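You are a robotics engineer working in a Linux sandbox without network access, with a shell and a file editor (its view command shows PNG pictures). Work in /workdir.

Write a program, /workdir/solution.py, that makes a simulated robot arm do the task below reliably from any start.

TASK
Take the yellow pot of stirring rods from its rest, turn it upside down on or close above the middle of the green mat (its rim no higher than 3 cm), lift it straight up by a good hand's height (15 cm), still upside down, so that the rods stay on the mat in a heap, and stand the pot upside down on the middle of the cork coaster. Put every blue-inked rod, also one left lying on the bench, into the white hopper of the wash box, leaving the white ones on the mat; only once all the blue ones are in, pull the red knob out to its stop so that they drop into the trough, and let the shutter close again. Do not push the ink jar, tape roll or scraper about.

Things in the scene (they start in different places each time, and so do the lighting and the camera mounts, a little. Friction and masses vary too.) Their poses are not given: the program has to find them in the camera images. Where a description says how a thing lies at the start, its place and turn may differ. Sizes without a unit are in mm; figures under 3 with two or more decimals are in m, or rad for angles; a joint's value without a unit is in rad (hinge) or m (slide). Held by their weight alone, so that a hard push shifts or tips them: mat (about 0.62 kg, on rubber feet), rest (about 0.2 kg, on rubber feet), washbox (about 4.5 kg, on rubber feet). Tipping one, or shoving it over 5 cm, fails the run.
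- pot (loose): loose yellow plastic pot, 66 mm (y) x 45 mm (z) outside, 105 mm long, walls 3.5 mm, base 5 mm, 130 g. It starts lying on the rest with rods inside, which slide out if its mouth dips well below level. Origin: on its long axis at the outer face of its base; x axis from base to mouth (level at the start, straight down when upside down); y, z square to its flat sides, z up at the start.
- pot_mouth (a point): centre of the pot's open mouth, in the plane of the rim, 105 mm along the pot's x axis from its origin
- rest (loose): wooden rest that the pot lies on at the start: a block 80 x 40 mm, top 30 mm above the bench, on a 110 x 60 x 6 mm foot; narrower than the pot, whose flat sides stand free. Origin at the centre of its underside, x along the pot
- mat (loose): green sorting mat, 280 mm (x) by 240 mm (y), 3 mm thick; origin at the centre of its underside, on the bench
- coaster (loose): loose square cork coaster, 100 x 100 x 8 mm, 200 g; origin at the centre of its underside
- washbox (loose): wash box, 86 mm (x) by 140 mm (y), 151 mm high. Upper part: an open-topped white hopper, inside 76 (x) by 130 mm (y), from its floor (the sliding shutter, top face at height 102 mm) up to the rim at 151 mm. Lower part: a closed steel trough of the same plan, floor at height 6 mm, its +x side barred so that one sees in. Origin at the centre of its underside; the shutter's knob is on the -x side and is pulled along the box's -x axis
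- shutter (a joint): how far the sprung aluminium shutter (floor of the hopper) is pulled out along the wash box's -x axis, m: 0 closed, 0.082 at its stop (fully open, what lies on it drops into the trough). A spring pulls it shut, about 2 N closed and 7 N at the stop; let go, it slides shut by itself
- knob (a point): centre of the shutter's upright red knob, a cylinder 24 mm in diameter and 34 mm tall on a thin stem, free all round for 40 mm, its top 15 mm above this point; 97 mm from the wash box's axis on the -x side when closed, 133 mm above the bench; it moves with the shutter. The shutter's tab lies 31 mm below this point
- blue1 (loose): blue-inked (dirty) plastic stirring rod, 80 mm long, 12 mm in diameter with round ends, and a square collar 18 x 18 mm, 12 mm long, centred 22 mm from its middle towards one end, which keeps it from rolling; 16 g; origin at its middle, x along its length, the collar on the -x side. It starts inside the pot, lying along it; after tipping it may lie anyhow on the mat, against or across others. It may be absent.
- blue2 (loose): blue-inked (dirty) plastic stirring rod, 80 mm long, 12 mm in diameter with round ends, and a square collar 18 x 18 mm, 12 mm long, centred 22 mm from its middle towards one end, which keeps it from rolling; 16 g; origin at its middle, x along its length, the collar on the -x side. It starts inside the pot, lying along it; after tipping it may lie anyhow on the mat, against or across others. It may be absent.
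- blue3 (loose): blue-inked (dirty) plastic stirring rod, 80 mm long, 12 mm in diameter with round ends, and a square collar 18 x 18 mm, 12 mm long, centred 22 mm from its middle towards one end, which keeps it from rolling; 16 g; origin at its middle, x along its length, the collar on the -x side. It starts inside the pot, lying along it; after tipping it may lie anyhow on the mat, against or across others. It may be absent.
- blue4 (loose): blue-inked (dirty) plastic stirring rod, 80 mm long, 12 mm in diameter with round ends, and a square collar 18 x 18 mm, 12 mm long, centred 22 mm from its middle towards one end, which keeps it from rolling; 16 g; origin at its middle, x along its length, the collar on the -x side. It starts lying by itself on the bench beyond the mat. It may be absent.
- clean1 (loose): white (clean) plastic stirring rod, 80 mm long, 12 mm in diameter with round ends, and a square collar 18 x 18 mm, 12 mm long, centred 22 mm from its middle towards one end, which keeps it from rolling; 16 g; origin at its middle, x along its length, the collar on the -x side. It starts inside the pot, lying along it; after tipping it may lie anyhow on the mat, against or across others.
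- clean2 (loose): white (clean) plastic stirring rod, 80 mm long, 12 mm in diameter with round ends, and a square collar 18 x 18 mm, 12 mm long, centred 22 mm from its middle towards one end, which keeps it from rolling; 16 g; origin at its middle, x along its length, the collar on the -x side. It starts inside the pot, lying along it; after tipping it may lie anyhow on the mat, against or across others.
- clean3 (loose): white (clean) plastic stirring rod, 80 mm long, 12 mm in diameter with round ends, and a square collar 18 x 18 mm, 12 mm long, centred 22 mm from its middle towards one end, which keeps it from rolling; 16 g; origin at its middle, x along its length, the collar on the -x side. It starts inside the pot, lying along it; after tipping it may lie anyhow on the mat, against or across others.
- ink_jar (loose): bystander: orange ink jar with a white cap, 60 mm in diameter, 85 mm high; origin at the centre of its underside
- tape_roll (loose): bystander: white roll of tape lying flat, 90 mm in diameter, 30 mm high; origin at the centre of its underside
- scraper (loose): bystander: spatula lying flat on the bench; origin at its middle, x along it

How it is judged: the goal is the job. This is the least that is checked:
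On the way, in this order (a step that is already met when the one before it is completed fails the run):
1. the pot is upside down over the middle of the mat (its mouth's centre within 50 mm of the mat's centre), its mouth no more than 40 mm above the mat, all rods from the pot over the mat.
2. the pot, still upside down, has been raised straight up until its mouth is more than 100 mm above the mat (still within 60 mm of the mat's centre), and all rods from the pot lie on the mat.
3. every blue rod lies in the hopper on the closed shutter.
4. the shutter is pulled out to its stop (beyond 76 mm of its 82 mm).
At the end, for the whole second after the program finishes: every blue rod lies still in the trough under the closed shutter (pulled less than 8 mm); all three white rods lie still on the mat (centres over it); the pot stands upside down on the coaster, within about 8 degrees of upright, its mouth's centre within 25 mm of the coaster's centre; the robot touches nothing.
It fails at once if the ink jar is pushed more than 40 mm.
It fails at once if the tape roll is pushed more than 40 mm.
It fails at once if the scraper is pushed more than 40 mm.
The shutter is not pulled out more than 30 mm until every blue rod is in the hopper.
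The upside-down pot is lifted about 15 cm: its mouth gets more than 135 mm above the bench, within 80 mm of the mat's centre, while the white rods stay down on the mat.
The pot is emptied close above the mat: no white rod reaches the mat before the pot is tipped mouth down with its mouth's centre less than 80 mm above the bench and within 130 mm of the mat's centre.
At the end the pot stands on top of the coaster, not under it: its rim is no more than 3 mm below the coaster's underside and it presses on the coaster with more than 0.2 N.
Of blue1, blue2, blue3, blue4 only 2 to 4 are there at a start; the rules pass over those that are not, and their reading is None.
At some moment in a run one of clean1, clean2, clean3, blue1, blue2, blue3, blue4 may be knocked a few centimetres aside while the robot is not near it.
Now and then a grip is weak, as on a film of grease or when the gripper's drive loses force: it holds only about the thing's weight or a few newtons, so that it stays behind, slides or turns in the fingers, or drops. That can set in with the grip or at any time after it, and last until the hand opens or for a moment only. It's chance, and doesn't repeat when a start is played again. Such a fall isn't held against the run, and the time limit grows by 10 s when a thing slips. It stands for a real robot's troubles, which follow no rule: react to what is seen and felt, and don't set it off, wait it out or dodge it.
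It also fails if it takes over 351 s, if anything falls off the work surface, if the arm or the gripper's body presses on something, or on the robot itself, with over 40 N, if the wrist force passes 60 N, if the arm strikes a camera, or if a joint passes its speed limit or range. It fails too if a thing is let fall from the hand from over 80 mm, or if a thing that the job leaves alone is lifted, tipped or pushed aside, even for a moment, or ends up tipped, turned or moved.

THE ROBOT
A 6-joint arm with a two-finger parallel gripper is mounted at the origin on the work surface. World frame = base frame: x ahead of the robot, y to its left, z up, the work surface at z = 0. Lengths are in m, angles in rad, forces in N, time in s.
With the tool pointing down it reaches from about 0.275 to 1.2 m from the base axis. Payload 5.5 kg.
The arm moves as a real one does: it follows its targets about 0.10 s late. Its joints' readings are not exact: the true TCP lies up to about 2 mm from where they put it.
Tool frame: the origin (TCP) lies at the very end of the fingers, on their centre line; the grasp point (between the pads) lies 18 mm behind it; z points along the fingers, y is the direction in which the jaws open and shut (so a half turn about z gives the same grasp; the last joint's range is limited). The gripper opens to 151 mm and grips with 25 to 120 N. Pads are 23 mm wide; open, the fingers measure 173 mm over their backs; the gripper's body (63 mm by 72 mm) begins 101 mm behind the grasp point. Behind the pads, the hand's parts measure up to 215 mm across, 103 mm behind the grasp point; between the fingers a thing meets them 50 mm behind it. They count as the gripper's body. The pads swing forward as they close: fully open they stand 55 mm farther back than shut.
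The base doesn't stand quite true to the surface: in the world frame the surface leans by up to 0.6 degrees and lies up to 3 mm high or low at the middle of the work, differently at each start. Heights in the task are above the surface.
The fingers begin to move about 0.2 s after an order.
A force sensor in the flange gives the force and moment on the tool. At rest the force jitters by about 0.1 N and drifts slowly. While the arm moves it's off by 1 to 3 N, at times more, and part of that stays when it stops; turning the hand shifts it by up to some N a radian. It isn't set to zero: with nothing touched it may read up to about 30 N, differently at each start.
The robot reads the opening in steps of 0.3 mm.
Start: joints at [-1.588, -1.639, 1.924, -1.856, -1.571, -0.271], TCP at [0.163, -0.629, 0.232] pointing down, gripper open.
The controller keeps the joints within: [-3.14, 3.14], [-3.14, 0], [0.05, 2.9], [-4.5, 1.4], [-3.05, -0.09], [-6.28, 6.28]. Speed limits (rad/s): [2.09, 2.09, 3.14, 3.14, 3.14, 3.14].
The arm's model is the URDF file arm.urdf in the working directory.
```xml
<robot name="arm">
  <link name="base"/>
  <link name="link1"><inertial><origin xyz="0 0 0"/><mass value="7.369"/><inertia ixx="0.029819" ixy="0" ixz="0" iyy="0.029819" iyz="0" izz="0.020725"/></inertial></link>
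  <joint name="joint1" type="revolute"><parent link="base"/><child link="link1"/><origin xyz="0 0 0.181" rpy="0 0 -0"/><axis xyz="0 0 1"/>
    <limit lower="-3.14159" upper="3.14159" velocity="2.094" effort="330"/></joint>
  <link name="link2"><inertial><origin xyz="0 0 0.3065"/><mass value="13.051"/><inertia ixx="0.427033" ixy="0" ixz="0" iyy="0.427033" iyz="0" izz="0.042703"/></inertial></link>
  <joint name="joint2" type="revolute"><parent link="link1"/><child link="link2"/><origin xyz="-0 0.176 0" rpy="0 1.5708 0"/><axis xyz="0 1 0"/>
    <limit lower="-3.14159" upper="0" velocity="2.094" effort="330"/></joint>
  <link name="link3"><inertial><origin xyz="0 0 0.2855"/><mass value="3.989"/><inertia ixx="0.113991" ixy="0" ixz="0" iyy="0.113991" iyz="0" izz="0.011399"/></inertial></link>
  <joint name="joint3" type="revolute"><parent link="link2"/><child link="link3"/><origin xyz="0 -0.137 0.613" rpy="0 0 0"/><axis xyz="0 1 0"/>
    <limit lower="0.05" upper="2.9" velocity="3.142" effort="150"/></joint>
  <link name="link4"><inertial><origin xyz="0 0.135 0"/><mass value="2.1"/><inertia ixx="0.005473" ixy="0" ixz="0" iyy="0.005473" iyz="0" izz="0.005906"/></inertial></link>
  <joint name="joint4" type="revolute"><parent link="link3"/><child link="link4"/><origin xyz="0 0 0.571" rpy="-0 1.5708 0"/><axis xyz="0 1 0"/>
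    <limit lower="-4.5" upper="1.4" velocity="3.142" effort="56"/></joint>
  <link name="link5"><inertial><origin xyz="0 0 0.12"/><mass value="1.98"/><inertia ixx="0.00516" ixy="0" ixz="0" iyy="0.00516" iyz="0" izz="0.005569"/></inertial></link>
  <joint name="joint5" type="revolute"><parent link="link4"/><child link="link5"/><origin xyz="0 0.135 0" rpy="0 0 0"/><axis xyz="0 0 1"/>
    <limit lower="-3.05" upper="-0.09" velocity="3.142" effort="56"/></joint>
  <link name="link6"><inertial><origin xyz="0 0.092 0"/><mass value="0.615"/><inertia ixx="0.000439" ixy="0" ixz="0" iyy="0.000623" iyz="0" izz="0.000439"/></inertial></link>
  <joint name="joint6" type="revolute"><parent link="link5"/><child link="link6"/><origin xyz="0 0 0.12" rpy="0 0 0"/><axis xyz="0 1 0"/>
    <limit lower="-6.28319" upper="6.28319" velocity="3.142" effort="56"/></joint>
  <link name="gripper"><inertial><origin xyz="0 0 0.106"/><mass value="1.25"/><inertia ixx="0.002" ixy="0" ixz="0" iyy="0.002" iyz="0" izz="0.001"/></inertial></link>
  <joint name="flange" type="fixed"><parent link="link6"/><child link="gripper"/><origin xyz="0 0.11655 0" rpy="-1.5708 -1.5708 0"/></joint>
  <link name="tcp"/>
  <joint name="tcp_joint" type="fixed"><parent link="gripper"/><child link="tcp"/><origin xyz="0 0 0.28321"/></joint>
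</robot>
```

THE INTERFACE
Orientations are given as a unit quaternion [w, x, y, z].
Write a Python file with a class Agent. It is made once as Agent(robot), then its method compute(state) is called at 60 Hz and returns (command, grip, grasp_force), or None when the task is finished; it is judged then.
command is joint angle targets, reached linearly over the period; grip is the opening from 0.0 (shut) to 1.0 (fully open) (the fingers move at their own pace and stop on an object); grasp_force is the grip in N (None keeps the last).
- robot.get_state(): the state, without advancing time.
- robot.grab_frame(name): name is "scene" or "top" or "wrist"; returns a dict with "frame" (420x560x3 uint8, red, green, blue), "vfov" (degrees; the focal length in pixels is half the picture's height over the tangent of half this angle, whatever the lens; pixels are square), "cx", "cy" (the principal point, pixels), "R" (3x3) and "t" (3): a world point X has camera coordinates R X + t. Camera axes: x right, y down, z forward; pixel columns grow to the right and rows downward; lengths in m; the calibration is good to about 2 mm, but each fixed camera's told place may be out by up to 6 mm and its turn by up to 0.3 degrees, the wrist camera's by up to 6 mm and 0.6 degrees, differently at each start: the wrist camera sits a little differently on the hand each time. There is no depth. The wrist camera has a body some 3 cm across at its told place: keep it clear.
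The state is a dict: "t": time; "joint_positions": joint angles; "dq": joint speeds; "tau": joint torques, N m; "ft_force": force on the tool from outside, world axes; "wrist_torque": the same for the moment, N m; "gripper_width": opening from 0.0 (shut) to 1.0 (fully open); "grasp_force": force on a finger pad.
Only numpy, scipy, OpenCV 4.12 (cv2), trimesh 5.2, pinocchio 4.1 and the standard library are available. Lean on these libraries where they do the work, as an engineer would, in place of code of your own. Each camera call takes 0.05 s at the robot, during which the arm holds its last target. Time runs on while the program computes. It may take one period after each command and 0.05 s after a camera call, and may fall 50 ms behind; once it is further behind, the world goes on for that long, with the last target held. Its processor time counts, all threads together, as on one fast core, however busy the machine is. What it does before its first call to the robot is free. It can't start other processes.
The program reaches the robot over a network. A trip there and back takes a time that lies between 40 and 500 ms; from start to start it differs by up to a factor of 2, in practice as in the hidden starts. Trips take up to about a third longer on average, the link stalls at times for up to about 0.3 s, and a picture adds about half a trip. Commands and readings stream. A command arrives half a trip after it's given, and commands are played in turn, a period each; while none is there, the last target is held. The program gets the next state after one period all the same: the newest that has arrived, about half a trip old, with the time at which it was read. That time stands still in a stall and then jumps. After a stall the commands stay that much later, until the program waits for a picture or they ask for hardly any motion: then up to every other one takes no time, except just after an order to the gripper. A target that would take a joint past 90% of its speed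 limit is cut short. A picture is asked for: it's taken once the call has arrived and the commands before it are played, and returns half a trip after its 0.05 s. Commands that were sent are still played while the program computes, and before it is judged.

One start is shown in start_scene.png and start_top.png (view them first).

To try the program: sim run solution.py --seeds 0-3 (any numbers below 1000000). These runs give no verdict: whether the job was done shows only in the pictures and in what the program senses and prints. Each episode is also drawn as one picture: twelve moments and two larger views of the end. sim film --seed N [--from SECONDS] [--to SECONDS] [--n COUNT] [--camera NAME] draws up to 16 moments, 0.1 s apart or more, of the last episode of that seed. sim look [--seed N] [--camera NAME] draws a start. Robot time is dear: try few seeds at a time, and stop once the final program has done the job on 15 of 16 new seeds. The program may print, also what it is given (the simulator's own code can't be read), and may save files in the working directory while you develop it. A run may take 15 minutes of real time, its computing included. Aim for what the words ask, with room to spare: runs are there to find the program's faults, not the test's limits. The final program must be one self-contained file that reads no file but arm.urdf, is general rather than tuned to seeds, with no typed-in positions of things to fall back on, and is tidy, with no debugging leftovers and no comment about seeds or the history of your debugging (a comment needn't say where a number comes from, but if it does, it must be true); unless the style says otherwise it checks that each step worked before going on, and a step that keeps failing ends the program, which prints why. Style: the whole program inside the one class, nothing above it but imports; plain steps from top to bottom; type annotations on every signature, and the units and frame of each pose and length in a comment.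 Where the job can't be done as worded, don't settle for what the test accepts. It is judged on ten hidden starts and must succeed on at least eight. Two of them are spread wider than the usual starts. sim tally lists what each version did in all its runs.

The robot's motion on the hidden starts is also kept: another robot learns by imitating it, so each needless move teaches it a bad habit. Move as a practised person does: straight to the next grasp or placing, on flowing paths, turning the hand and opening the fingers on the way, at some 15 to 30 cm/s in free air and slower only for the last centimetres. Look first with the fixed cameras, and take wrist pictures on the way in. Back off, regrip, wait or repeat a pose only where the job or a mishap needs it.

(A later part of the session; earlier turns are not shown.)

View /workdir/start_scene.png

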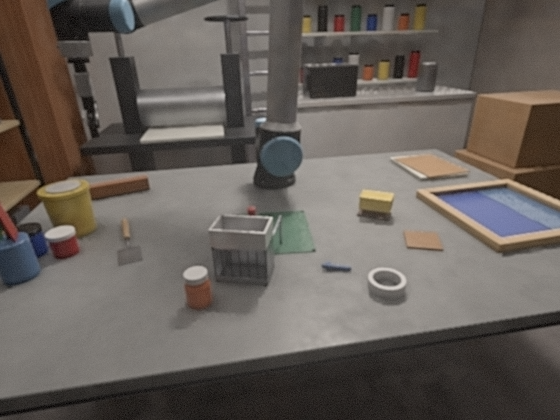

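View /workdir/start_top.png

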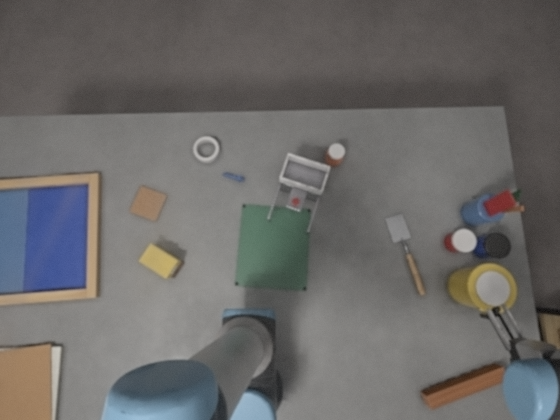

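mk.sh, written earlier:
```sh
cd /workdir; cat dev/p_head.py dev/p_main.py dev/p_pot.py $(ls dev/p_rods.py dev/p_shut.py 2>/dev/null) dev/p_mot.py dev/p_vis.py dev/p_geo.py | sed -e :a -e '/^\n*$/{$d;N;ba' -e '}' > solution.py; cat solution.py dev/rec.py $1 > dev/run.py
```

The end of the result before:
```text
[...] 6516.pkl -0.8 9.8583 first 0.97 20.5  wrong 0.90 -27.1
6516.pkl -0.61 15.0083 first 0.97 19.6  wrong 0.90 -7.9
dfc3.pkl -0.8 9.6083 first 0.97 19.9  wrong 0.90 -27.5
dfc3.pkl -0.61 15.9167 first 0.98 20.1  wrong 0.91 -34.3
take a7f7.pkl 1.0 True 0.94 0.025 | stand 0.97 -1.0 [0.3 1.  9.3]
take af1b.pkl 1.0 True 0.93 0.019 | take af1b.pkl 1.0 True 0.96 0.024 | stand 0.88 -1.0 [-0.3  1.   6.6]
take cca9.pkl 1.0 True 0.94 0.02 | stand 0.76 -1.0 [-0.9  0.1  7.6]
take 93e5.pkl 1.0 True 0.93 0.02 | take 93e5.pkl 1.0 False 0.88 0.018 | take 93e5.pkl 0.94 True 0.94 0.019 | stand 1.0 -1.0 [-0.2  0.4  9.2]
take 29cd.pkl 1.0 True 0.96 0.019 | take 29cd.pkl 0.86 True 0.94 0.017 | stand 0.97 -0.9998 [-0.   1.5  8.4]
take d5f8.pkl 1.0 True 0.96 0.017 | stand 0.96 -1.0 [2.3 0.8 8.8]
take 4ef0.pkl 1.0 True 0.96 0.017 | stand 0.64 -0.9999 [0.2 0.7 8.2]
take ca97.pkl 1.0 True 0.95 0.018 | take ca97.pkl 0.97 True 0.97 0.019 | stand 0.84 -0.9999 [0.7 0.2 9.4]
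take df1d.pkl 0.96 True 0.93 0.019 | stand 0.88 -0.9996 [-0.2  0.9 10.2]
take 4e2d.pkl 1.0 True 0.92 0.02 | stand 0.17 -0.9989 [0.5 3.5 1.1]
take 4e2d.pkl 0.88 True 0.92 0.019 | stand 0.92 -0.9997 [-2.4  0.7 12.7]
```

```bash
cd /workdir && python3 - <<'E'
import sys; sys.path.insert(0,'dev'); from ed import *
rep('p_pot.py','''        pot, share = self.fit_pot((yield from self.glance()), pot, [2, 5, 5], [0.03] * 3, 16)
''','''        view = yield from self.glance()
        pot, _ = self.fit_pot(view, pot, [2, 5, 5], [0.03] * 3, 16)
''')
rep('p_pot.py','if share < 0.5 or pot[2, 0] > -0.99','if self.pot_overlap(view, pot) < 0.75 or pot[2, 0] > -0.99')
rep('p_pot.py','''            fits.append((pot, self.pot_overlap(view, pot) * (share > 0.55)))
''','''            doubt = 0.02 * (turn != 0 or slid != 0) + (share < 0.5)
            fits.append((pot, self.pot_overlap(view, pot) - doubt))
''')
E
sh dev/mk.sh; awk 'length>100{print FILENAME":"FNR": "length": "$0}' dev/p_*.py; python3 - <<'E'
import sys; sys.path.insert(0,'dev')
from t3 import *
for fn in glob.glob('data/old/r_179922[12]*')+glob.glob('data/r_*'):
    S,F=load(fn)
    for f in F:
        if f['tag']=='stand_pot_on_coaster':
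            v=V(f); i=[k for k,s in enumerate(S) if 'stand_pot_on_coaster' in s[4] and 'open_fingers' in s[4] and s[0]['t']<f['st']['t']][-1]
            p,s=a.fit_pot(v,a.hand_placement(S[i][3])@a.pot_in_hand,[2,5,5],[.03]*3,16); print('stand',round(s,2),round(a.pot_overlap(v,p),2),end=' | ')
print()
def down(): print('DOWN',end=' '); return; yield
a.set_pot_down=down; a.sight_mat_dots=lambda v:None
for fn in ['data/old/r_1799222158_cca9.pkl']+glob.glob('data/r_*'):
  S,F=load(fn)
  for f in [f for f in F if f['tag']=='measure_pot_in_hand'][:3]:
    for turn,slid in((0,0),(.15,0),(-.35,0),(.6,0),(0,.008),(0,.022),(.2,.015),(0,.035)):
        v=V(f); P=a.pads(a.held_width); H=a.pot_in_hand
        a.pot_in_hand=a.placement(P,[0,turn,0])@a.placement(-P)@np.linalg.inv(v.tool)@a.placement(slid*a.UP)@v.tool@H
        for _ in a.measure_pot_in_hand(): pass
        print('%.0f/%.0f'%(np.degrees(a.level_lean()),np.linalg.norm((a.pot_in_hand-H)[:3,3])*1e3),end='  ')
    print()
E
```

```text
stand 0.97 0.97 | stand 0.88 0.96 | stand 0.76 0.96 | stand 1.0 0.93 | stand 0.97 0.97 | stand 0.96 0.96 | stand 0.64 0.83 | stand 0.84 0.98 | stand 0.88 0.95 | stand 0.17 0.09 | stand 0.92 0.96 | 
20/1  20/1  20/2  20/1  20/1  20/1  20/1  20/1  
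19/1  19/1  20/6  19/1  19/1  19/1  19/1  19/1  
19/0  19/0  19/0  19/0  19/0  19/0  19/0  19/0  
20/1  20/1  20/1  20/1  20/1  20/1  20/1  20/1  
19/2  19/2  17/2  19/2  18/2  19/2  19/2  19/2  
19/0  19/0  19/0  19/0  19/0  19/0  20/1  19/0
```

```bash
cd /workdir && python3 - <<'E'
import sys; sys.path.insert(0,'dev'); from ed import *
rep('p_pot.py','self.pot_overlap(view, pot) < 0.75 or','self.pot_overlap(view, pot) < 0.6 or')
E
sh dev/mk.sh; mv data/r_* data/old/; md5sum solution.py; sim run solution.py --seeds 200-203; python3 dev/ends.py 200 201 202 203
```

View /workdir/m.png

```text
738a4856462aa7449af6b7f8f6609a28  solution.py
seed 200: ran (8.81 s, 0.27 s of it while the program computed)
  peaks (forces smoothed over 0.04 s; joint_speed as a share of its limit): {'wrist_N': 3.9, 'joint_speed': 0.32}
  printed:
    7.4 s: stopped, because there is no room for the hand with the pot.
seed 201: ran (52.32 s, 0.67 s of it while the program computed)
  peaks (forces smoothed over 0.04 s; joint_speed as a share of its limit): {'wrist_N': 15.5, 'joint_speed': 0.75}
  printed:
    50.7 s: done; the blue rods are in the trough and the pot stands on the coaster.
seed 202: ran (45.88 s, 0.49 s of it while the program computed)
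  peaks (forces smoothed over 0.04 s; joint_speed as a share of its limit): {'wrist_N': 13.96, 'joint_speed': 0.64}
  printed:
    44.3 s: done; the blue rods are in the trough and the pot stands on the coaster.
seed 203: ran (62.35 s, 2.23 s of it while the program computed)
  peaks (forces smoothed over 0.04 s; joint_speed as a share of its limit): {'wrist_N': 15.05, 'joint_speed': 0.64}
  printed:
    21.8 s: the pot is not where it should be; looking for it.
    36.7 s: the blue rod is not held; looking for it.
    60.8 s: done; the blue rods are in the trough and the pot stands on the coaster.
seed 200 drawn, picture: /workdir/pics/film_46_200.png
seed 201 drawn, picture: /workdir/pics/film_46_201.png
seed 202 drawn, picture: /workdir/pics/film_46_202.png
seed 203 drawn, picture: /workdir/pics/film_46_203.png
4 run
```

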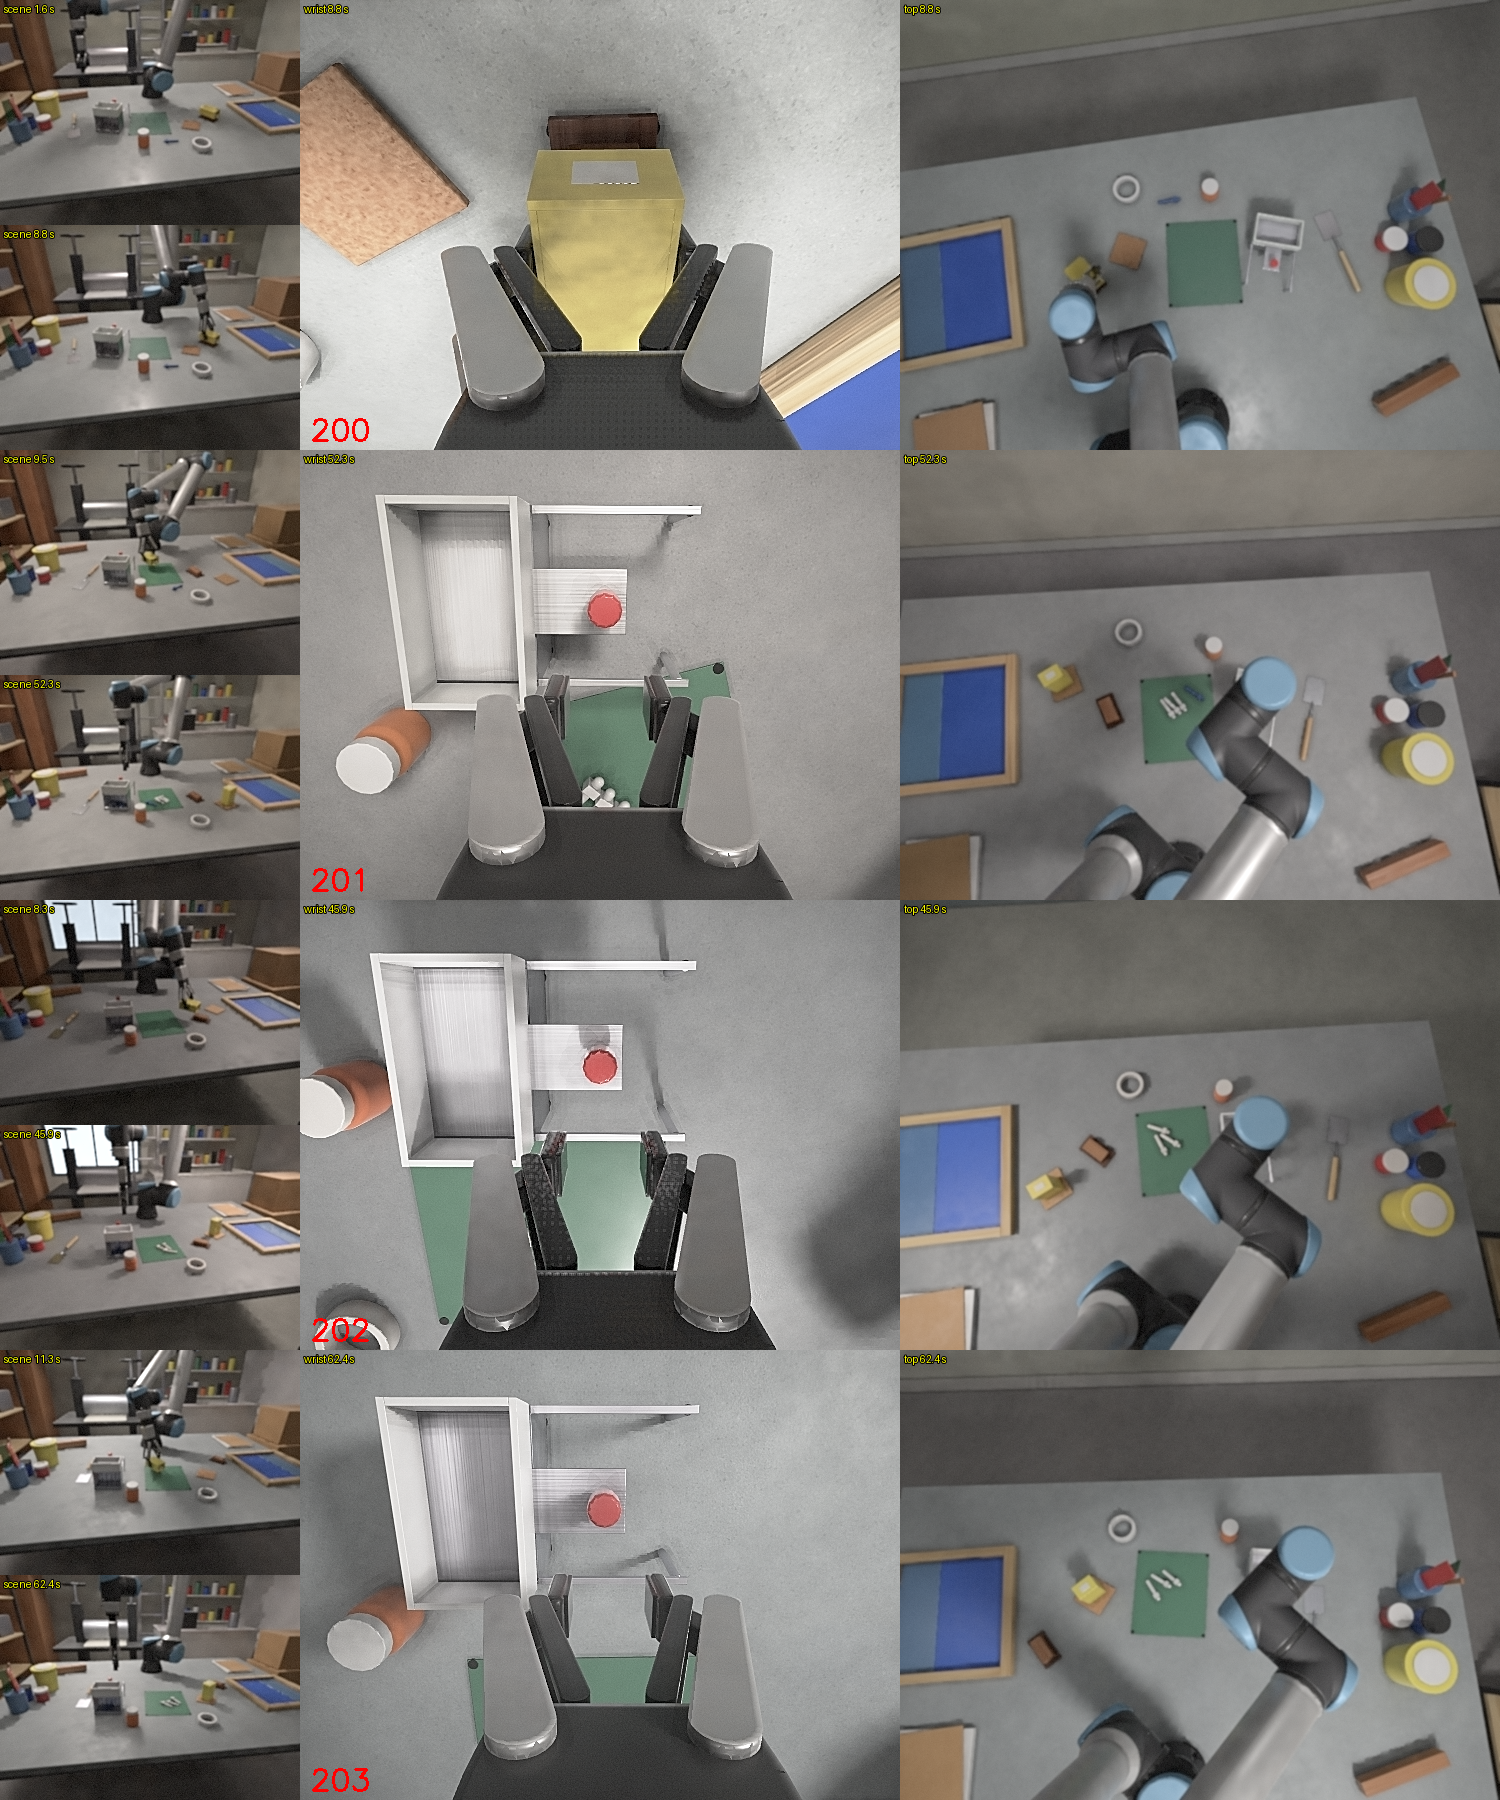

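```bash
cd /workdir && sim film --seed 203 --from 12 --to 23 --n 16 --camera wrist; cp pics/$(ls -t pics|head -1) m2.png; sim film --seed 201 --from 19 --to 45 --n 16 --camera wrist; cp pics/$(ls -t pics|head -1) m3.png; sim run dev/run.py --seeds 200-201
```

View /workdir/m2.png

View /workdir/m3.png

```text
picture: /workdir/pics/part_14_203.png
picture: /workdir/pics/part_15_201.png
seed 200: ran (8.78 s, 0.27 s of it while the program computed)
  peaks (forces smoothed over 0.04 s; joint_speed as a share of its limit): {'wrist_N': 3.9, 'joint_speed': 0.32}
  printed:
    data/r_1799223736_b4f4.pkl
    7.3 s: stopped, because there is no room for the hand with the pot.
seed 201: ran (52.91 s, 0.79 s of it while the program computed)
  peaks (forces smoothed over 0.04 s; joint_speed as a share of its limit): {'wrist_N': 15.7, 'joint_speed': 0.75}
  printed:
    data/r_1799223736_dbf7.pkl
    9.3 inhand 19.2 [ 45.1  -0.2 -36.5] yaw 30.0 bench [-0.02  0.15] -1.8 6
    13.1 inhand 19.2 [ 45.2  -0.3 -35.6] yaw 30.0 bench [-0.02  0.15] -1.8 6
    15.5 inhand 19.3 [ 45.   -0.3 -35.1] yaw 30.0 bench [-0.02  0.15] -1.8 6
    17.1 creep hit, left [ -0.    0.  -13.2   0.   -0. ]
    21.6 rods 2 b1.2[10,28] b1.2[9,6] b1.0[9,6] b0.6[12,31] w1.7[10,6] w1.6[17,6] w1.3[9,6] clutter 0
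    21.6 pick blue cost 1.8 along -2 open 24 tip 2.3 margin 4.0 slide False lean 0.0
    24.2   width 9.4
    26.4 box shift None [ 4.4  0.6 -0.6] 1.9
    30.8 rods 2 b1.3[11,24] b0.6[10,34] b0.8[9,6] w1.8[10,6] w1.8[11,6] w1.3[11,6] clutter 0
    30.8 pick blue cost 3.7 along -39 open 24 tip 2.3 margin 4.0 slide False lean 0.0
    33.1   width 8.4
    35.2 box shift None [-0.3 -0.4  0.1] -0.0
    35.2   rod hangs lower 10
    38.7 rods 1 b1.3[9,6] w1.7[9,6] w1.6[9,20] w1.1[38,28] clutter 94
    38.7 pick blue cost 1.5 along -2 open 24 tip 2.3 margin 4.0 slide False lean 0.0
    40.5   width 9.4
    42.8 box shift None [ 0.1  0.3 -0.6] -0.1
    48.5 creep hit, left [-7.1  1.8  0.   0.   0. ]
    51.3 s: done; the blue rods are in the trough and the pot stands on the coaster.
seed 200 drawn, picture: /workdir/pics/film_48_200.png
seed 201 drawn, picture: /workdir/pics/film_48_201.png
2 run
```

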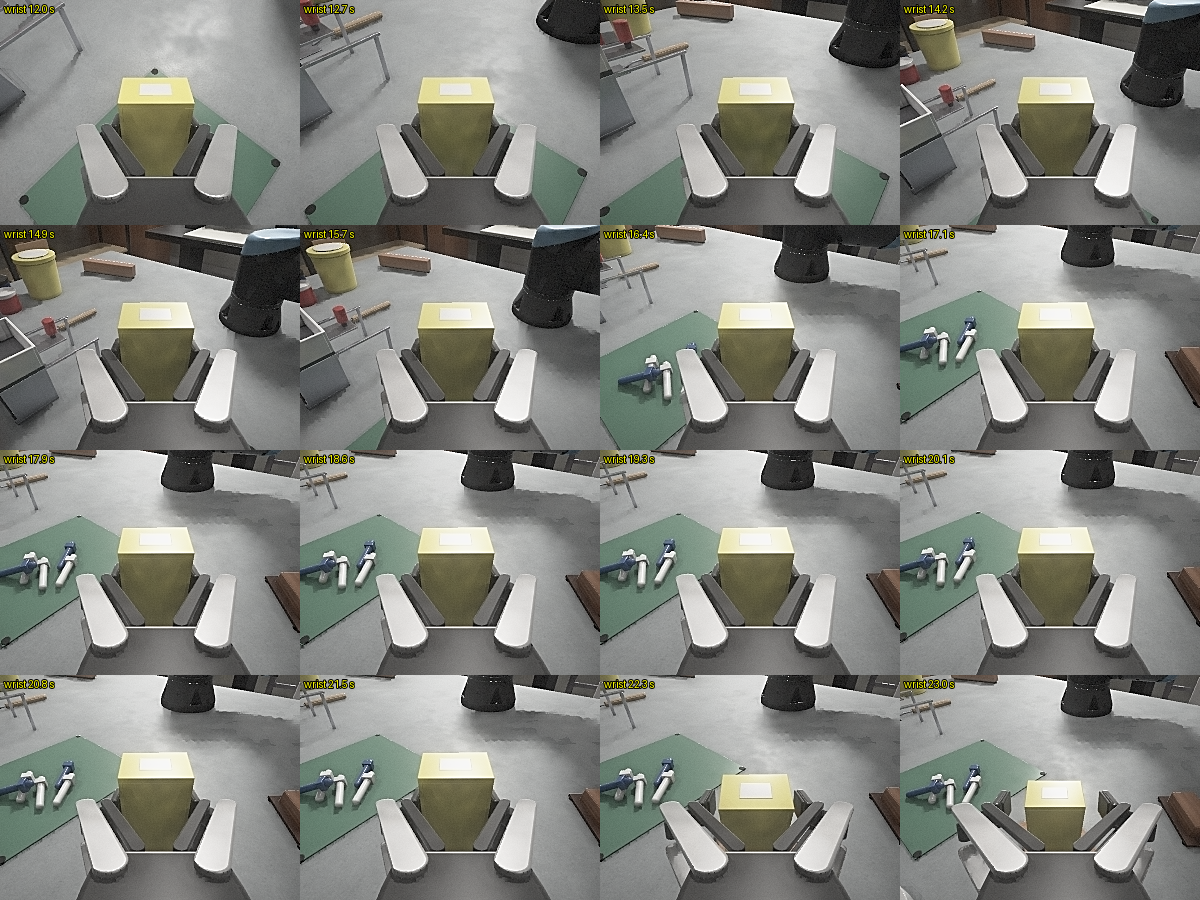

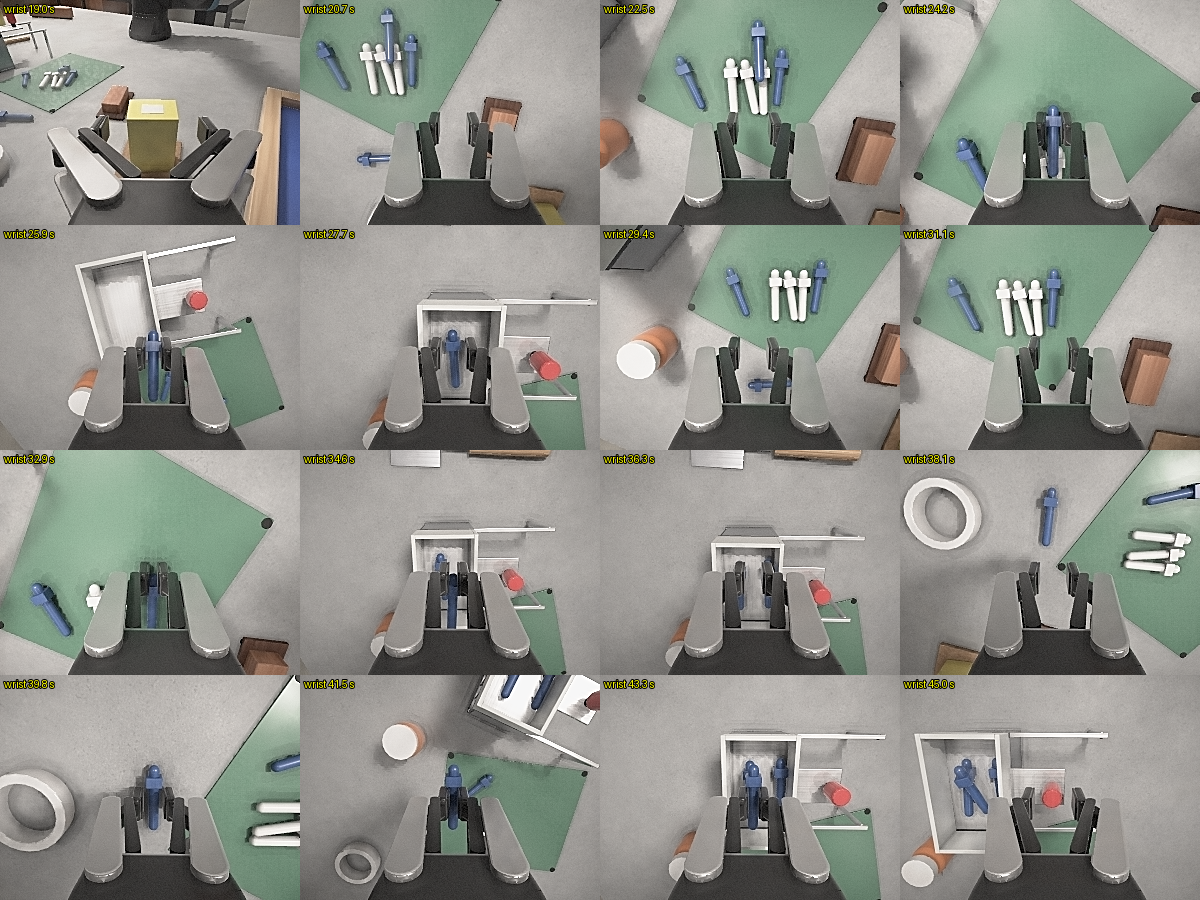

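```bash
cd /workdir && sh dev/mk.sh dev/early.py; sim run dev/run.py --seeds 203; sh dev/mk.sh; python3 - <<'E'
import sys; sys.path.insert(0,'dev')
from t3 import *
S,F=load('data/r_1799223736_b4f4.pkl'); f=F[-1]; V(f)
for k,p in a.places.items(): print(k,p[:3,3].round(3),np.degrees(a.yaw_of(p[:3,0])).round())
a.joints,a.pose=S[-1][1],S[-1][3]; a.held_width=.065; a.hold_pot(a.hand_placement(a.pose),a.fit_pot(V(f),a.places['pot'],[8,8,2],[.01,.01,.05],24)[0]); a.pose=S[-1][3]; print(a.pose,a.joints)
for y in a.pose[3]+np.radians(range(-150,151,10)):
    P=a.pouring_poses(y); path=a.reach(P)
    n=0;q=a.joints
    for p in P:
        q2=a.solve(p,q,9)
        if q2 is None or np.maximum(a.JOINT_LOW-q2,q2-a.JOINT_HIGH).max()>0: break
        q=q2;n+=1
    print(round(np.degrees(y)),n,q2 if path is None else min(a.clearance(p,.065,j,['pot']) for p,j in zip(P,path)))
S,F=load('data/r_1799223736_dbf7.pkl'); ims=[]
for f in F:
    if f['name']!='wrist' and f['tag']!='survey':
        v=V(f); v.joints=f['q']; m=np.zeros_like(v.hidden); a.paint(v,m,a.joint_housings(v.joints),.125); im=f['frame'].copy(); im2=im.copy(); im2[m>0]//=2; im2[a.tint(v,a.BLUE)>.14]=(255,0,255)
        u=a.project(v,a.places['mat'][:3,3]).astype(int); w=np.s_[u[1]-70:u[1]+70,u[0]-90:u[0]+90]
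        ims+=[cv2.resize(x[w],None,fx=3,fy=3,interpolation=cv2.INTER_NEAREST) for x in (im,im2,np.dstack([np.uint8(a.rod_colours(v)['blue']*127+127)]*3))]
sheet(ims,3,'m2.png')
E
python3 dev/t8.py $(ls -t data/r_*|head -1)
```

View /workdir/m2.png

View /workdir/m.png

```text
seed 203: ran (32.63 s, 1.8 s of it while the program computed)
  peaks (forces smoothed over 0.04 s; joint_speed as a share of its limit): {'wrist_N': 11.99, 'joint_speed': 0.64}
  printed:
    data/r_1799223936_d87d.pkl
    10.5 inhand 20.6 [ 44.7  -0.2 -37.8] yaw 37.0 bench [-0.07 -0.33] 1.2 6
    14.3 inhand 22.1 [ 44.   -0.2 -36.4] yaw 37.0 bench [-0.07 -0.33] 1.2 6
    21.7 s: the pot is not where it should be; looking for it.
    28.1 inhand 90.5 [ -0.8  -0.2 -48.7] yaw 37.0 bench [-0.08 -0.32] 1.0 7
    29.7 creep hit, left [ -0.    0.  -11.9   0.   -0. ]
    31.1 s: stopped, because enough.
seed 203 drawn, picture: /workdir/pics/film_49_203.png
1 run
mat [ 0.476 -0.09  -0.   ] 175.0
coaster [ 0.558  0.154 -0.   ] 153.0
pot [0.439 0.261 0.052] 34.0
rest [ 0.483  0.291 -0.001] 34.0
box [ 0.518 -0.321  0.   ] -18.0
tape [ 0.761  0.13  -0.   ] 0.0
jar [ 0.706 -0.15   0.   ] 0.0
[0.4868 0.2919 0.0327 0.5974 0.3499] [ 0.1063 -1.7611  2.5657 -2.6867 -1.4084  2.6761]
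-116 13 -0.009221672556658088
-106 13 -0.024060453366323134
-96 13 -0.018336709406897668
-86 13 -0.039288298678364385
-76 13 -0.040161460532606566
-66 13 -0.03414530129491569
-56 13 -0.020459994969737907
-46 0 [-0.3474 -2.0485  2.7204 -2.5592 -1.7206  3.5691]
-36 0 [-0.4888 -2.1567  2.7626 -2.5228 -1.617   3.2691]
-26 0 [-0.657  -2.2661  2.788  -2.4349 -1.5004  2.9466]
-16 0 [-0.8297 -2.3496  2.794  -2.3153 -1.3898  2.6146]
-6 0 [-0.9757 -2.3757  2.7824 -2.2068 -1.3052  2.2974]
4 0 [-1.0745 -2.3366  2.7575 -2.1398 -1.2536  2.0171]
14 0 [-1.1258 -2.2524  2.7217 -2.1112 -1.2287  1.7798]
24 13 0.0018727642982993252
34 13 -0.00554414893162131
44 13 -0.010040922830423763
54 13 -0.010531984937637238
64 13 -0.006970390895814838
74 13 -0.0032588730628638736
84 13 -0.009067652845476875
94 13 -0.010786903020105982
104 13 -0.008518555091462496
114 13 -0.002729201470263568
124 9 [-0.2136 -1.5855  2.7425 -3.3971 -2.1035  0.5707]
134 8 [-0.3879 -1.7514  2.7433 -3.2184 -1.8305  0.3222]
144 8 [-0.5029 -1.8013  2.7849 -3.2489 -1.6488  0.0933]
154 8 [-0.6336 -1.8642  2.8156 -3.2121 -1.453  -0.1415]
164 7 [-0.6912 -1.928   2.7261 -2.8966 -1.352  -0.3565]
174 7 [-0.7683 -1.9577  2.7229 -2.7999 -1.2317 -0.5868]
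184 8 [-0.967  -2.0355  2.8034 -2.7398 -0.9829 -0.9179]
d87d.pkl -0.79 10.5 first 0.98 20.6  wrong 0.91 8.9
d87d.pkl -0.62 14.3417 first 0.89 22.1  wrong 0.84 -30.7
d87d.pkl -0.64 16.6833 first 0.82 20.6  wrong 0.84 -23.9
d87d.pkl -0.95 28.1 first 0.95 90.4  wrong 0.00 77.7
```

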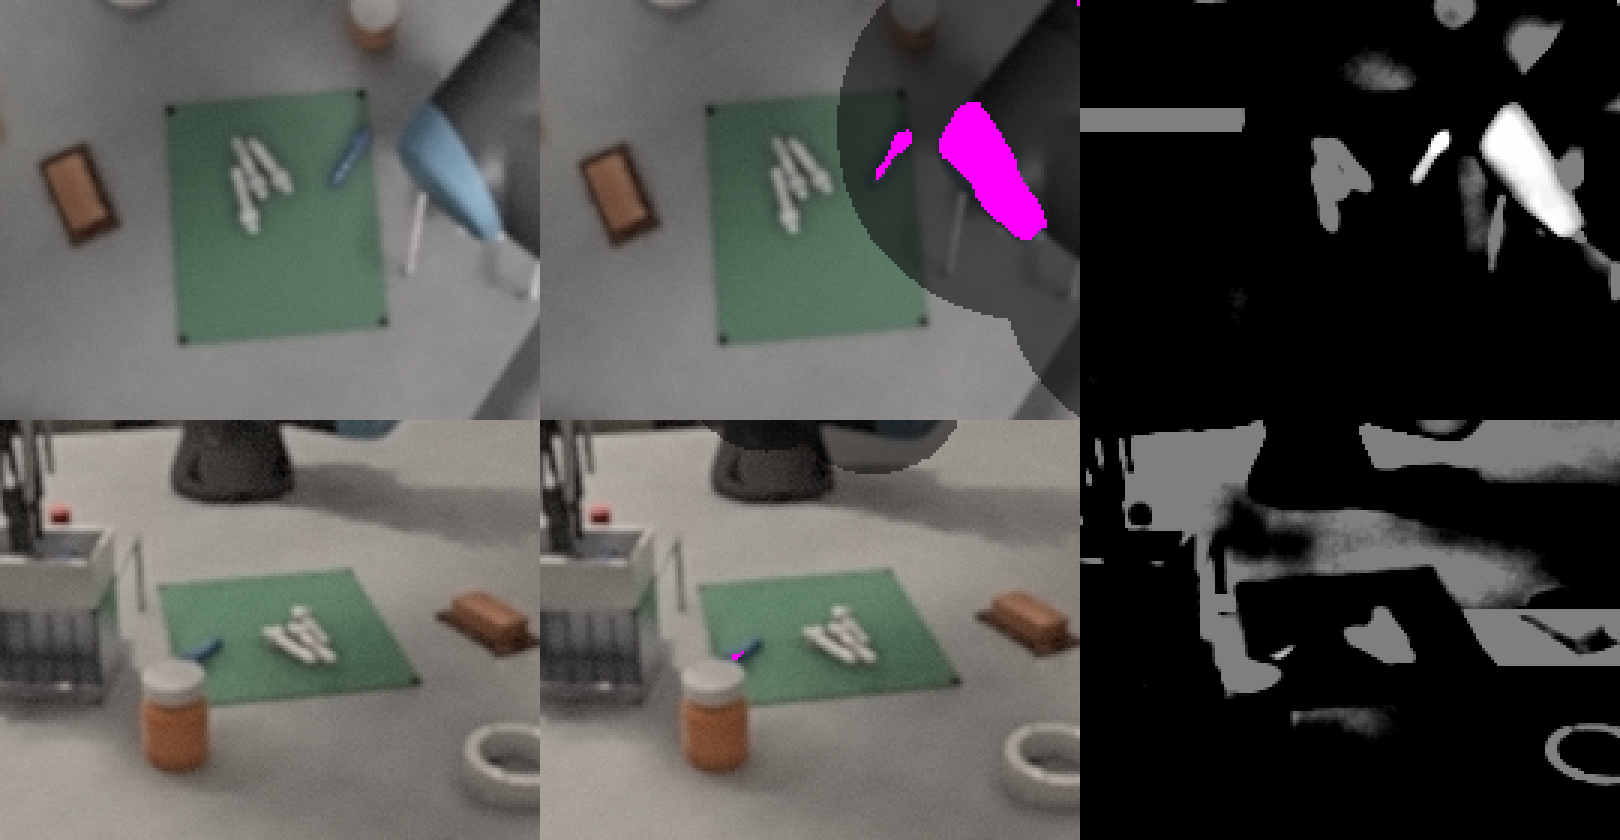

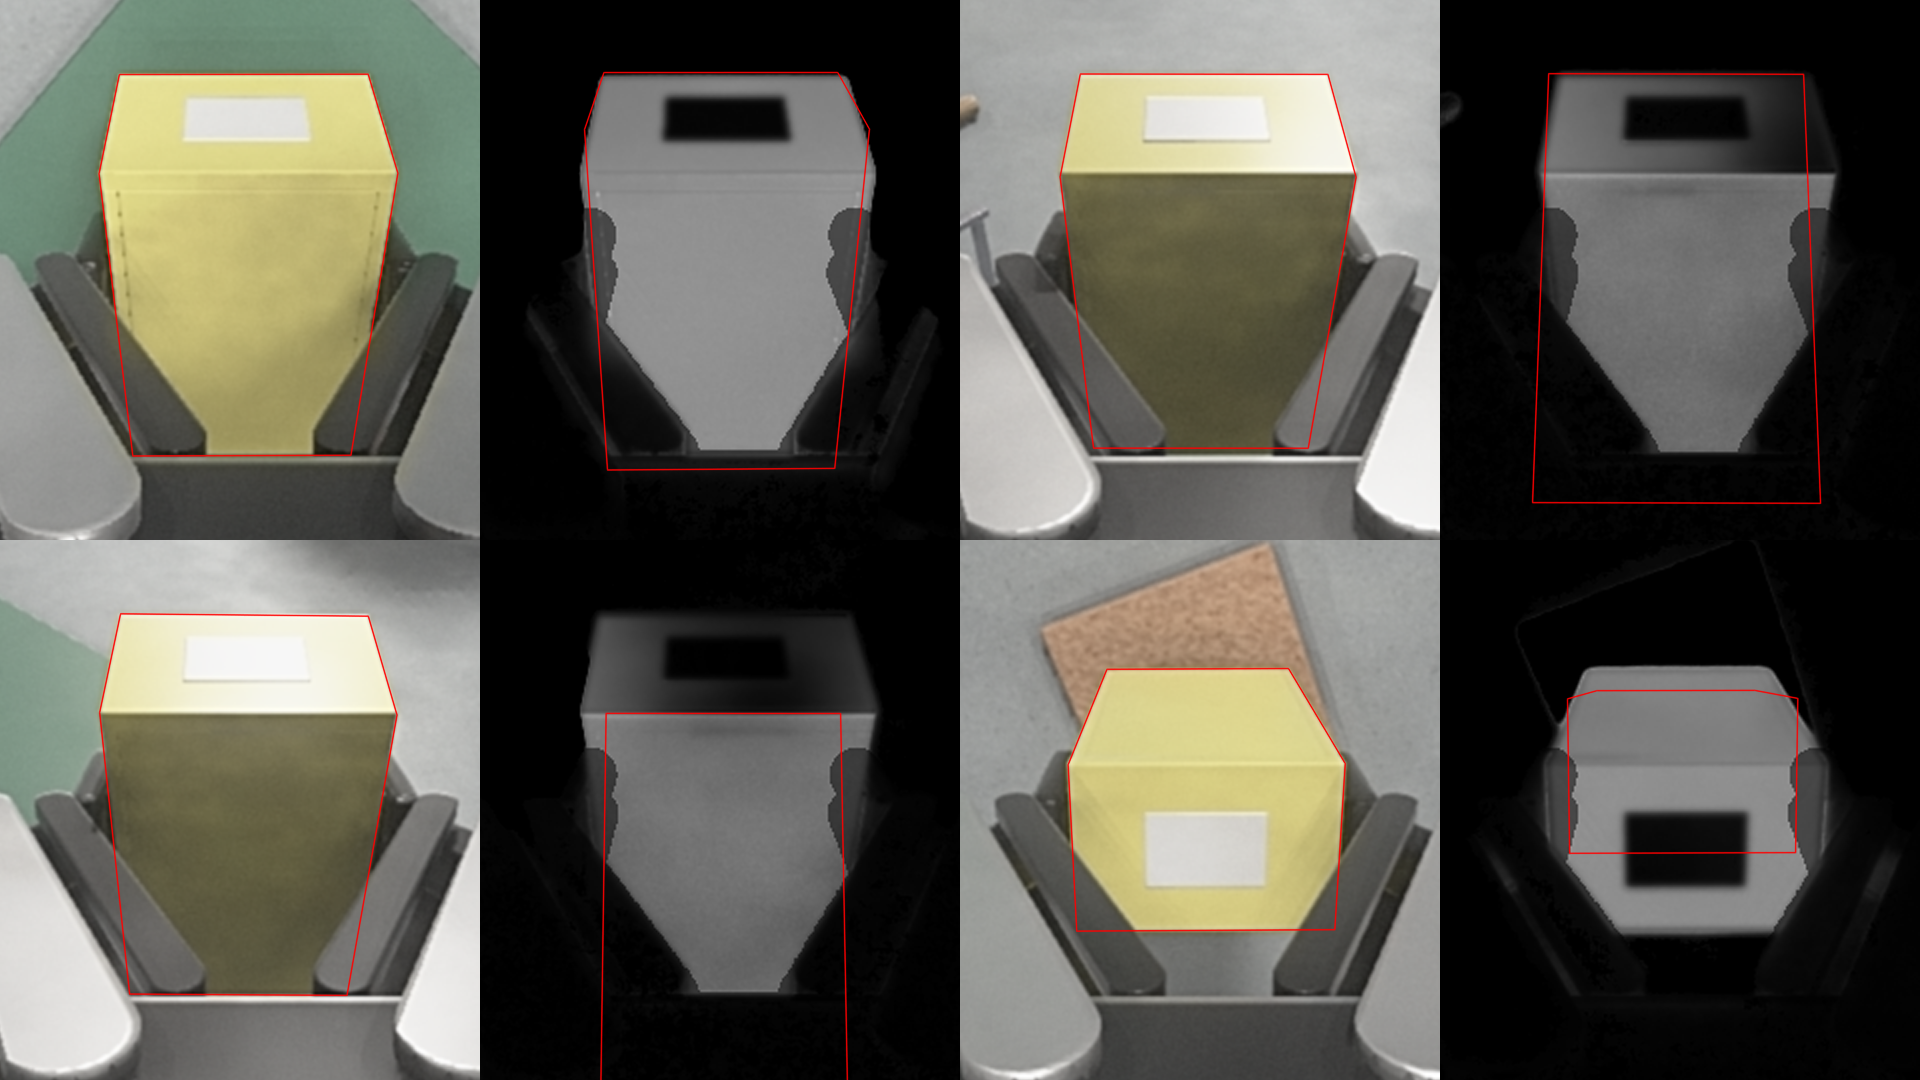

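```bash
cd /workdir && python3 - <<'E'
import sys; sys.path.insert(0,'dev'); from ed import *
# far rods are remembered
sub('p_rods.py','        wanted = [rod for rod in misplaced if rod.near]','        try:\n            yield from self.pick_up','''        wanted = [rod for rod in misplaced if rod.near]
        grasp = self.choose_grasp(wanted, rods)
        staying = [rod for rod in rods if grasp is None or rod is not grasp.rod]
        self.update_sites(misplaced, staying)
        if not wanted:
            self.empty_sites.append(site)
            return
        if grasp is None:
            yield from self.loosen(wanted[0], rods)
            return
''')
rep('p_rods.py','''    def note_lost_rod''','''    def update_sites(self, misplaced: Rods, staying: Rods) -> None:
        """Note the misplaced rods that stay; what is seen from near replaces older notes."""
        near = [self.site_of(rod, staying) for rod in misplaced if rod.near]
        self.rod_sites = [old for old in self.rod_sites if not self.is_among(old, near, 0.05)]
        for rod in staying:
            site = self.site_of(rod, staying)
            if any(rod is other for other in misplaced):
                if rod.near:
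                    self.rod_sites.insert(0, site)
                elif not self.is_among(site, self.rod_sites + self.empty_sites, 0.06):
                    self.rod_sites.append(site)

    def note_lost_rod''')
sub('p_rods.py','    def visit','    def note_lost_rod','''    def visit(self, site: SimpleNamespace) -> Step:
        """Look at a site and take one rod from it to where it belongs."""
        rods = yield from self.inspect(site)
        wanted = [rod for rod in rods if rod.near and self.is_misplaced(rod)]
        grasp = self.choose_grasp(wanted, rods)
        staying = [rod for rod in rods if grasp is None or rod is not grasp.rod]
        self.update_sites(wanted, staying)
        if not wanted:
            self.empty_sites.append(site)
            return
        if grasp is None:
            yield from self.loosen(wanted[0], rods)
            return
        try:
            yield from self.pick_up(grasp)
            if grasp.rod.colour == "blue":
                yield from self.drop_in_hopper(grasp)
            else:
                yield from self.lay_on_mat(grasp, staying)
        except self.Slip:
            self.report(f"the {grasp.rod.colour} rod is not held; looking for it")
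            yield from self.open_fingers(grasp.opening)
            self.note_lost_rod(grasp)

    def update_sites(self, seen: Rods, staying: Rods) -> None:
        """Drop old notes of the rods `seen` from near, and note all misplaced rods that stay."""
        known = [self.site_of(rod, staying) for rod in seen]
        self.rod_sites = [old for old in self.rod_sites if not self.is_among(old, known, 0.05)]
        for rod in filter(self.is_misplaced, staying):
            site = self.site_of(rod, staying)
            if rod.near:
                self.rod_sites.insert(0, site)
            elif not self.is_among(site, self.rod_sites + self.empty_sites, 0.06):
                self.rod_sites.append(site)

''')
sub('p_rods.py','    def is_off_mat','    def gap_between','''    def is_misplaced(self, rod: SimpleNamespace) -> bool:
        """Whether a rod is blue, or white and clearly on the mat's very edge or just beyond it."""
        inside = self.inside_mat(self.rod_points(rod.ends, [0])[0])
        return rod.colour == "blue" or (rod.score > 0.9 and -0.06 < inside < 0.006)

''')
rep('p_rods.py','''    def plan_grasp''','''    def choose_grasp(self, wanted: Rods, rods: Rods) -> SimpleNamespace | None:
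        """A grasp clear of the clutter or, as that may be mere glare, one felt down through it."""
        grasp = self.plan_grasp(wanted, rods, self.clutter)
        if grasp is None:
            grasp = self.plan_grasp(wanted, rods, np.zeros((0, 3)))
            if grasp is not None:
                grasp.margin = 0.0
        return grasp

    def plan_grasp''')
rep('p_rodsee.py','self.joint_housings(view.joints), 0.125)','self.joint_housings(view.joints), np.repeat([0.125, 0.08], [4, 3]))')
rep('p_rodsee.py','''        self.paint(view, masked, self.joint_housings(view.joints), np.repeat([0.125, 0.08], [4, 3]))''','''        cap_reach = np.repeat([0.125, 0.08], [4, 3])  # m from the centres of the joint housings
        self.paint(view, masked, self.joint_housings(view.joints), cap_reach)''')
rep('p_rodsee.py','self.patches(view, self.BLUE, 0.14','self.patches(view, self.FAR_BLUE, 0.14')
rep('p_head.py','''    RED, ORANGE = (0, 9), (18, 8)
''','''    RED, ORANGE = (0, 9), (18, 8)
    FAR_BLUE = (212, 26)  # from afar, a rod's colour runs into the mat's
''')
# pot in hand
sub('p_pot.py','''        """Find how the pot sits in the fingers''','    def pot_overlap','''        """Find how the pot sits in the fingers; set it down if it has turned too far in them."""
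        view = yield from self.glance()
        self.sight_mat_dots(view)
        pot = self.find_pot_in_hand(view)
        if pot is not None:
            self.hold_pot(view.tool, pot)
        if pot is None or self.level_lean() < self.POT_LEAN / 2:
            yield from self.set_pot_down()

    def find_pot_in_hand(self, view: SimpleNamespace) -> np.ndarray | None:
        """The held pot's placement: where it was if its edges are there, else slid or turned."""
        pads, fits, before = self.pads(self.held_width), [], self.apply(view.tool, self.load)
        for turn, slid in product((0, 0.25, -0.25, 0.5, -0.5, 0.8, -0.8), (0, 0.013, 0.026, 0.04)):
            turned = self.placement(pads, [0, turn, 0]) @ self.placement(-pads) @ self.pot_in_hand
            guess = self.placement(-slid * self.UP) @ view.tool @ turned
            pot, share = self.fit_pot(view, guess, [4, 3, 4], [0.01, 0.08, 0.01], 16)
            moved = np.linalg.norm(self.apply(pot, self.corners(self.pot_box)) - before, axis=1)
            overlap = self.pot_overlap(view, pot) * (share > 0.5)
            if overlap > (0.75 if moved.max() < 0.007 else 0.95):
                return pot
            fits.append((pot, overlap))
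        pot, overlap = max(fits, key=itemgetter(1))
        return pot if overlap > 0.85 else None

''')
sub('p_pot.py','        expected[view.hidden > 0] = 0','    def set_pot_down','''        yellow = self.tint(view, self.YELLOW) > 0.12
        known = (view.hidden == 0) & (yellow | (view.hsv[..., 2] < 240))  # glare bleaches it
        expected, yellow = (expected > 0) & known, yellow & known
        _, parts = cv2.connectedComponents(np.uint8(yellow))
        yellow &= np.isin(parts, parts[expected])
        return np.sum(yellow & expected) / max(np.sum(yellow | expected), 1)

''')
sub('p_pot.py','        lowest = self.apply(self.hand_placement(self.pose), self.load)','        self.lost_at = self.pose[:3]','''        lowest = self.apply(self.hand_placement(self.pose), self.load)[:, 2].min()
        floor = self.floor_height(self.pose[:3])
        near = self.shifted(self.pose, min(floor + 0.05 - lowest, 0))
        down = self.shifted(self.pose, floor - max(lowest, self.pose[2] - 0.045))
        yield from self.move([(near, 0.15)])
        yield from self.creep(down, max(near[2] - down[2], 0) / 0.012, self.UP, 3.0)
''')
sub('p_pot.py','        The lip is short of','        place = self.apply(self.places["mat"], (self.MAT','''        The level pot is over the mat's middle. Its lip is short of that by the time the rods slide
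        out ahead of it, and draws back a little more from them as the upper lip comes down.
        """
        lip = self.pot_box[1] * [1, 0, -1]
        short = np.interp(dip, np.radians([0, 37.5, 45, 75]), [-0.025, 0.033, 0.035, 0.048])
''')
E
sh dev/mk.sh; awk 'length>100{print FILENAME":"FNR": "length": "$0}' dev/p_*.py
cat > dev/t9.py <<'E'
from t3 import *
L=[]
for fn in glob.glob('data/old/r_17992[12]*')+glob.glob('data/r_*'):
    S,F=load(fn); f=[f for f in F if f['tag']=='take_pot']
    if f and 'ctx' in f[0] and 'jar' in f[0]['ctx']['places'] and not any(np.abs(f[0]['ctx']['places']['box']-P['box']).max()<.012 for P in L): L.append(f[0]['ctx']['places']); q0=f[0]['q']; p0=f[0]['p']
pickle.dump((L,q0,p0),open('data/layouts.pk','wb')); print(len(L))
for k in L[0]:
    X=np.array([[*P[k][:2,3],np.degrees(a.nearest_angle(a.yaw_of(P[k][:3,0]),0,np.pi if k in('mat',) else 2*np.pi))] for P in L]); print(k,X.min(0).round(2),X.max(0).round(2))
E
python3 dev/t9.py
```

```text
24
mat [ 0.41 -0.11 -7.95] [0.6  0.11 7.72]
coaster [0.35 0.14 2.58] [  0.67   0.4  153.38]
pot [ 0.34  0.19 14.03] [ 0.58  0.39 57.87]
rest [ 0.38  0.2  14.03] [ 0.63  0.42 57.87]
box [  0.49  -0.42 -20.  ] [ 0.68 -0.19  4.  ]
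tape [-0.02 -0.07  0.  ] [0.78 0.17 0.  ]
jar [-0.03 -0.25  0.  ] [0.87 0.02 0.  ]
```

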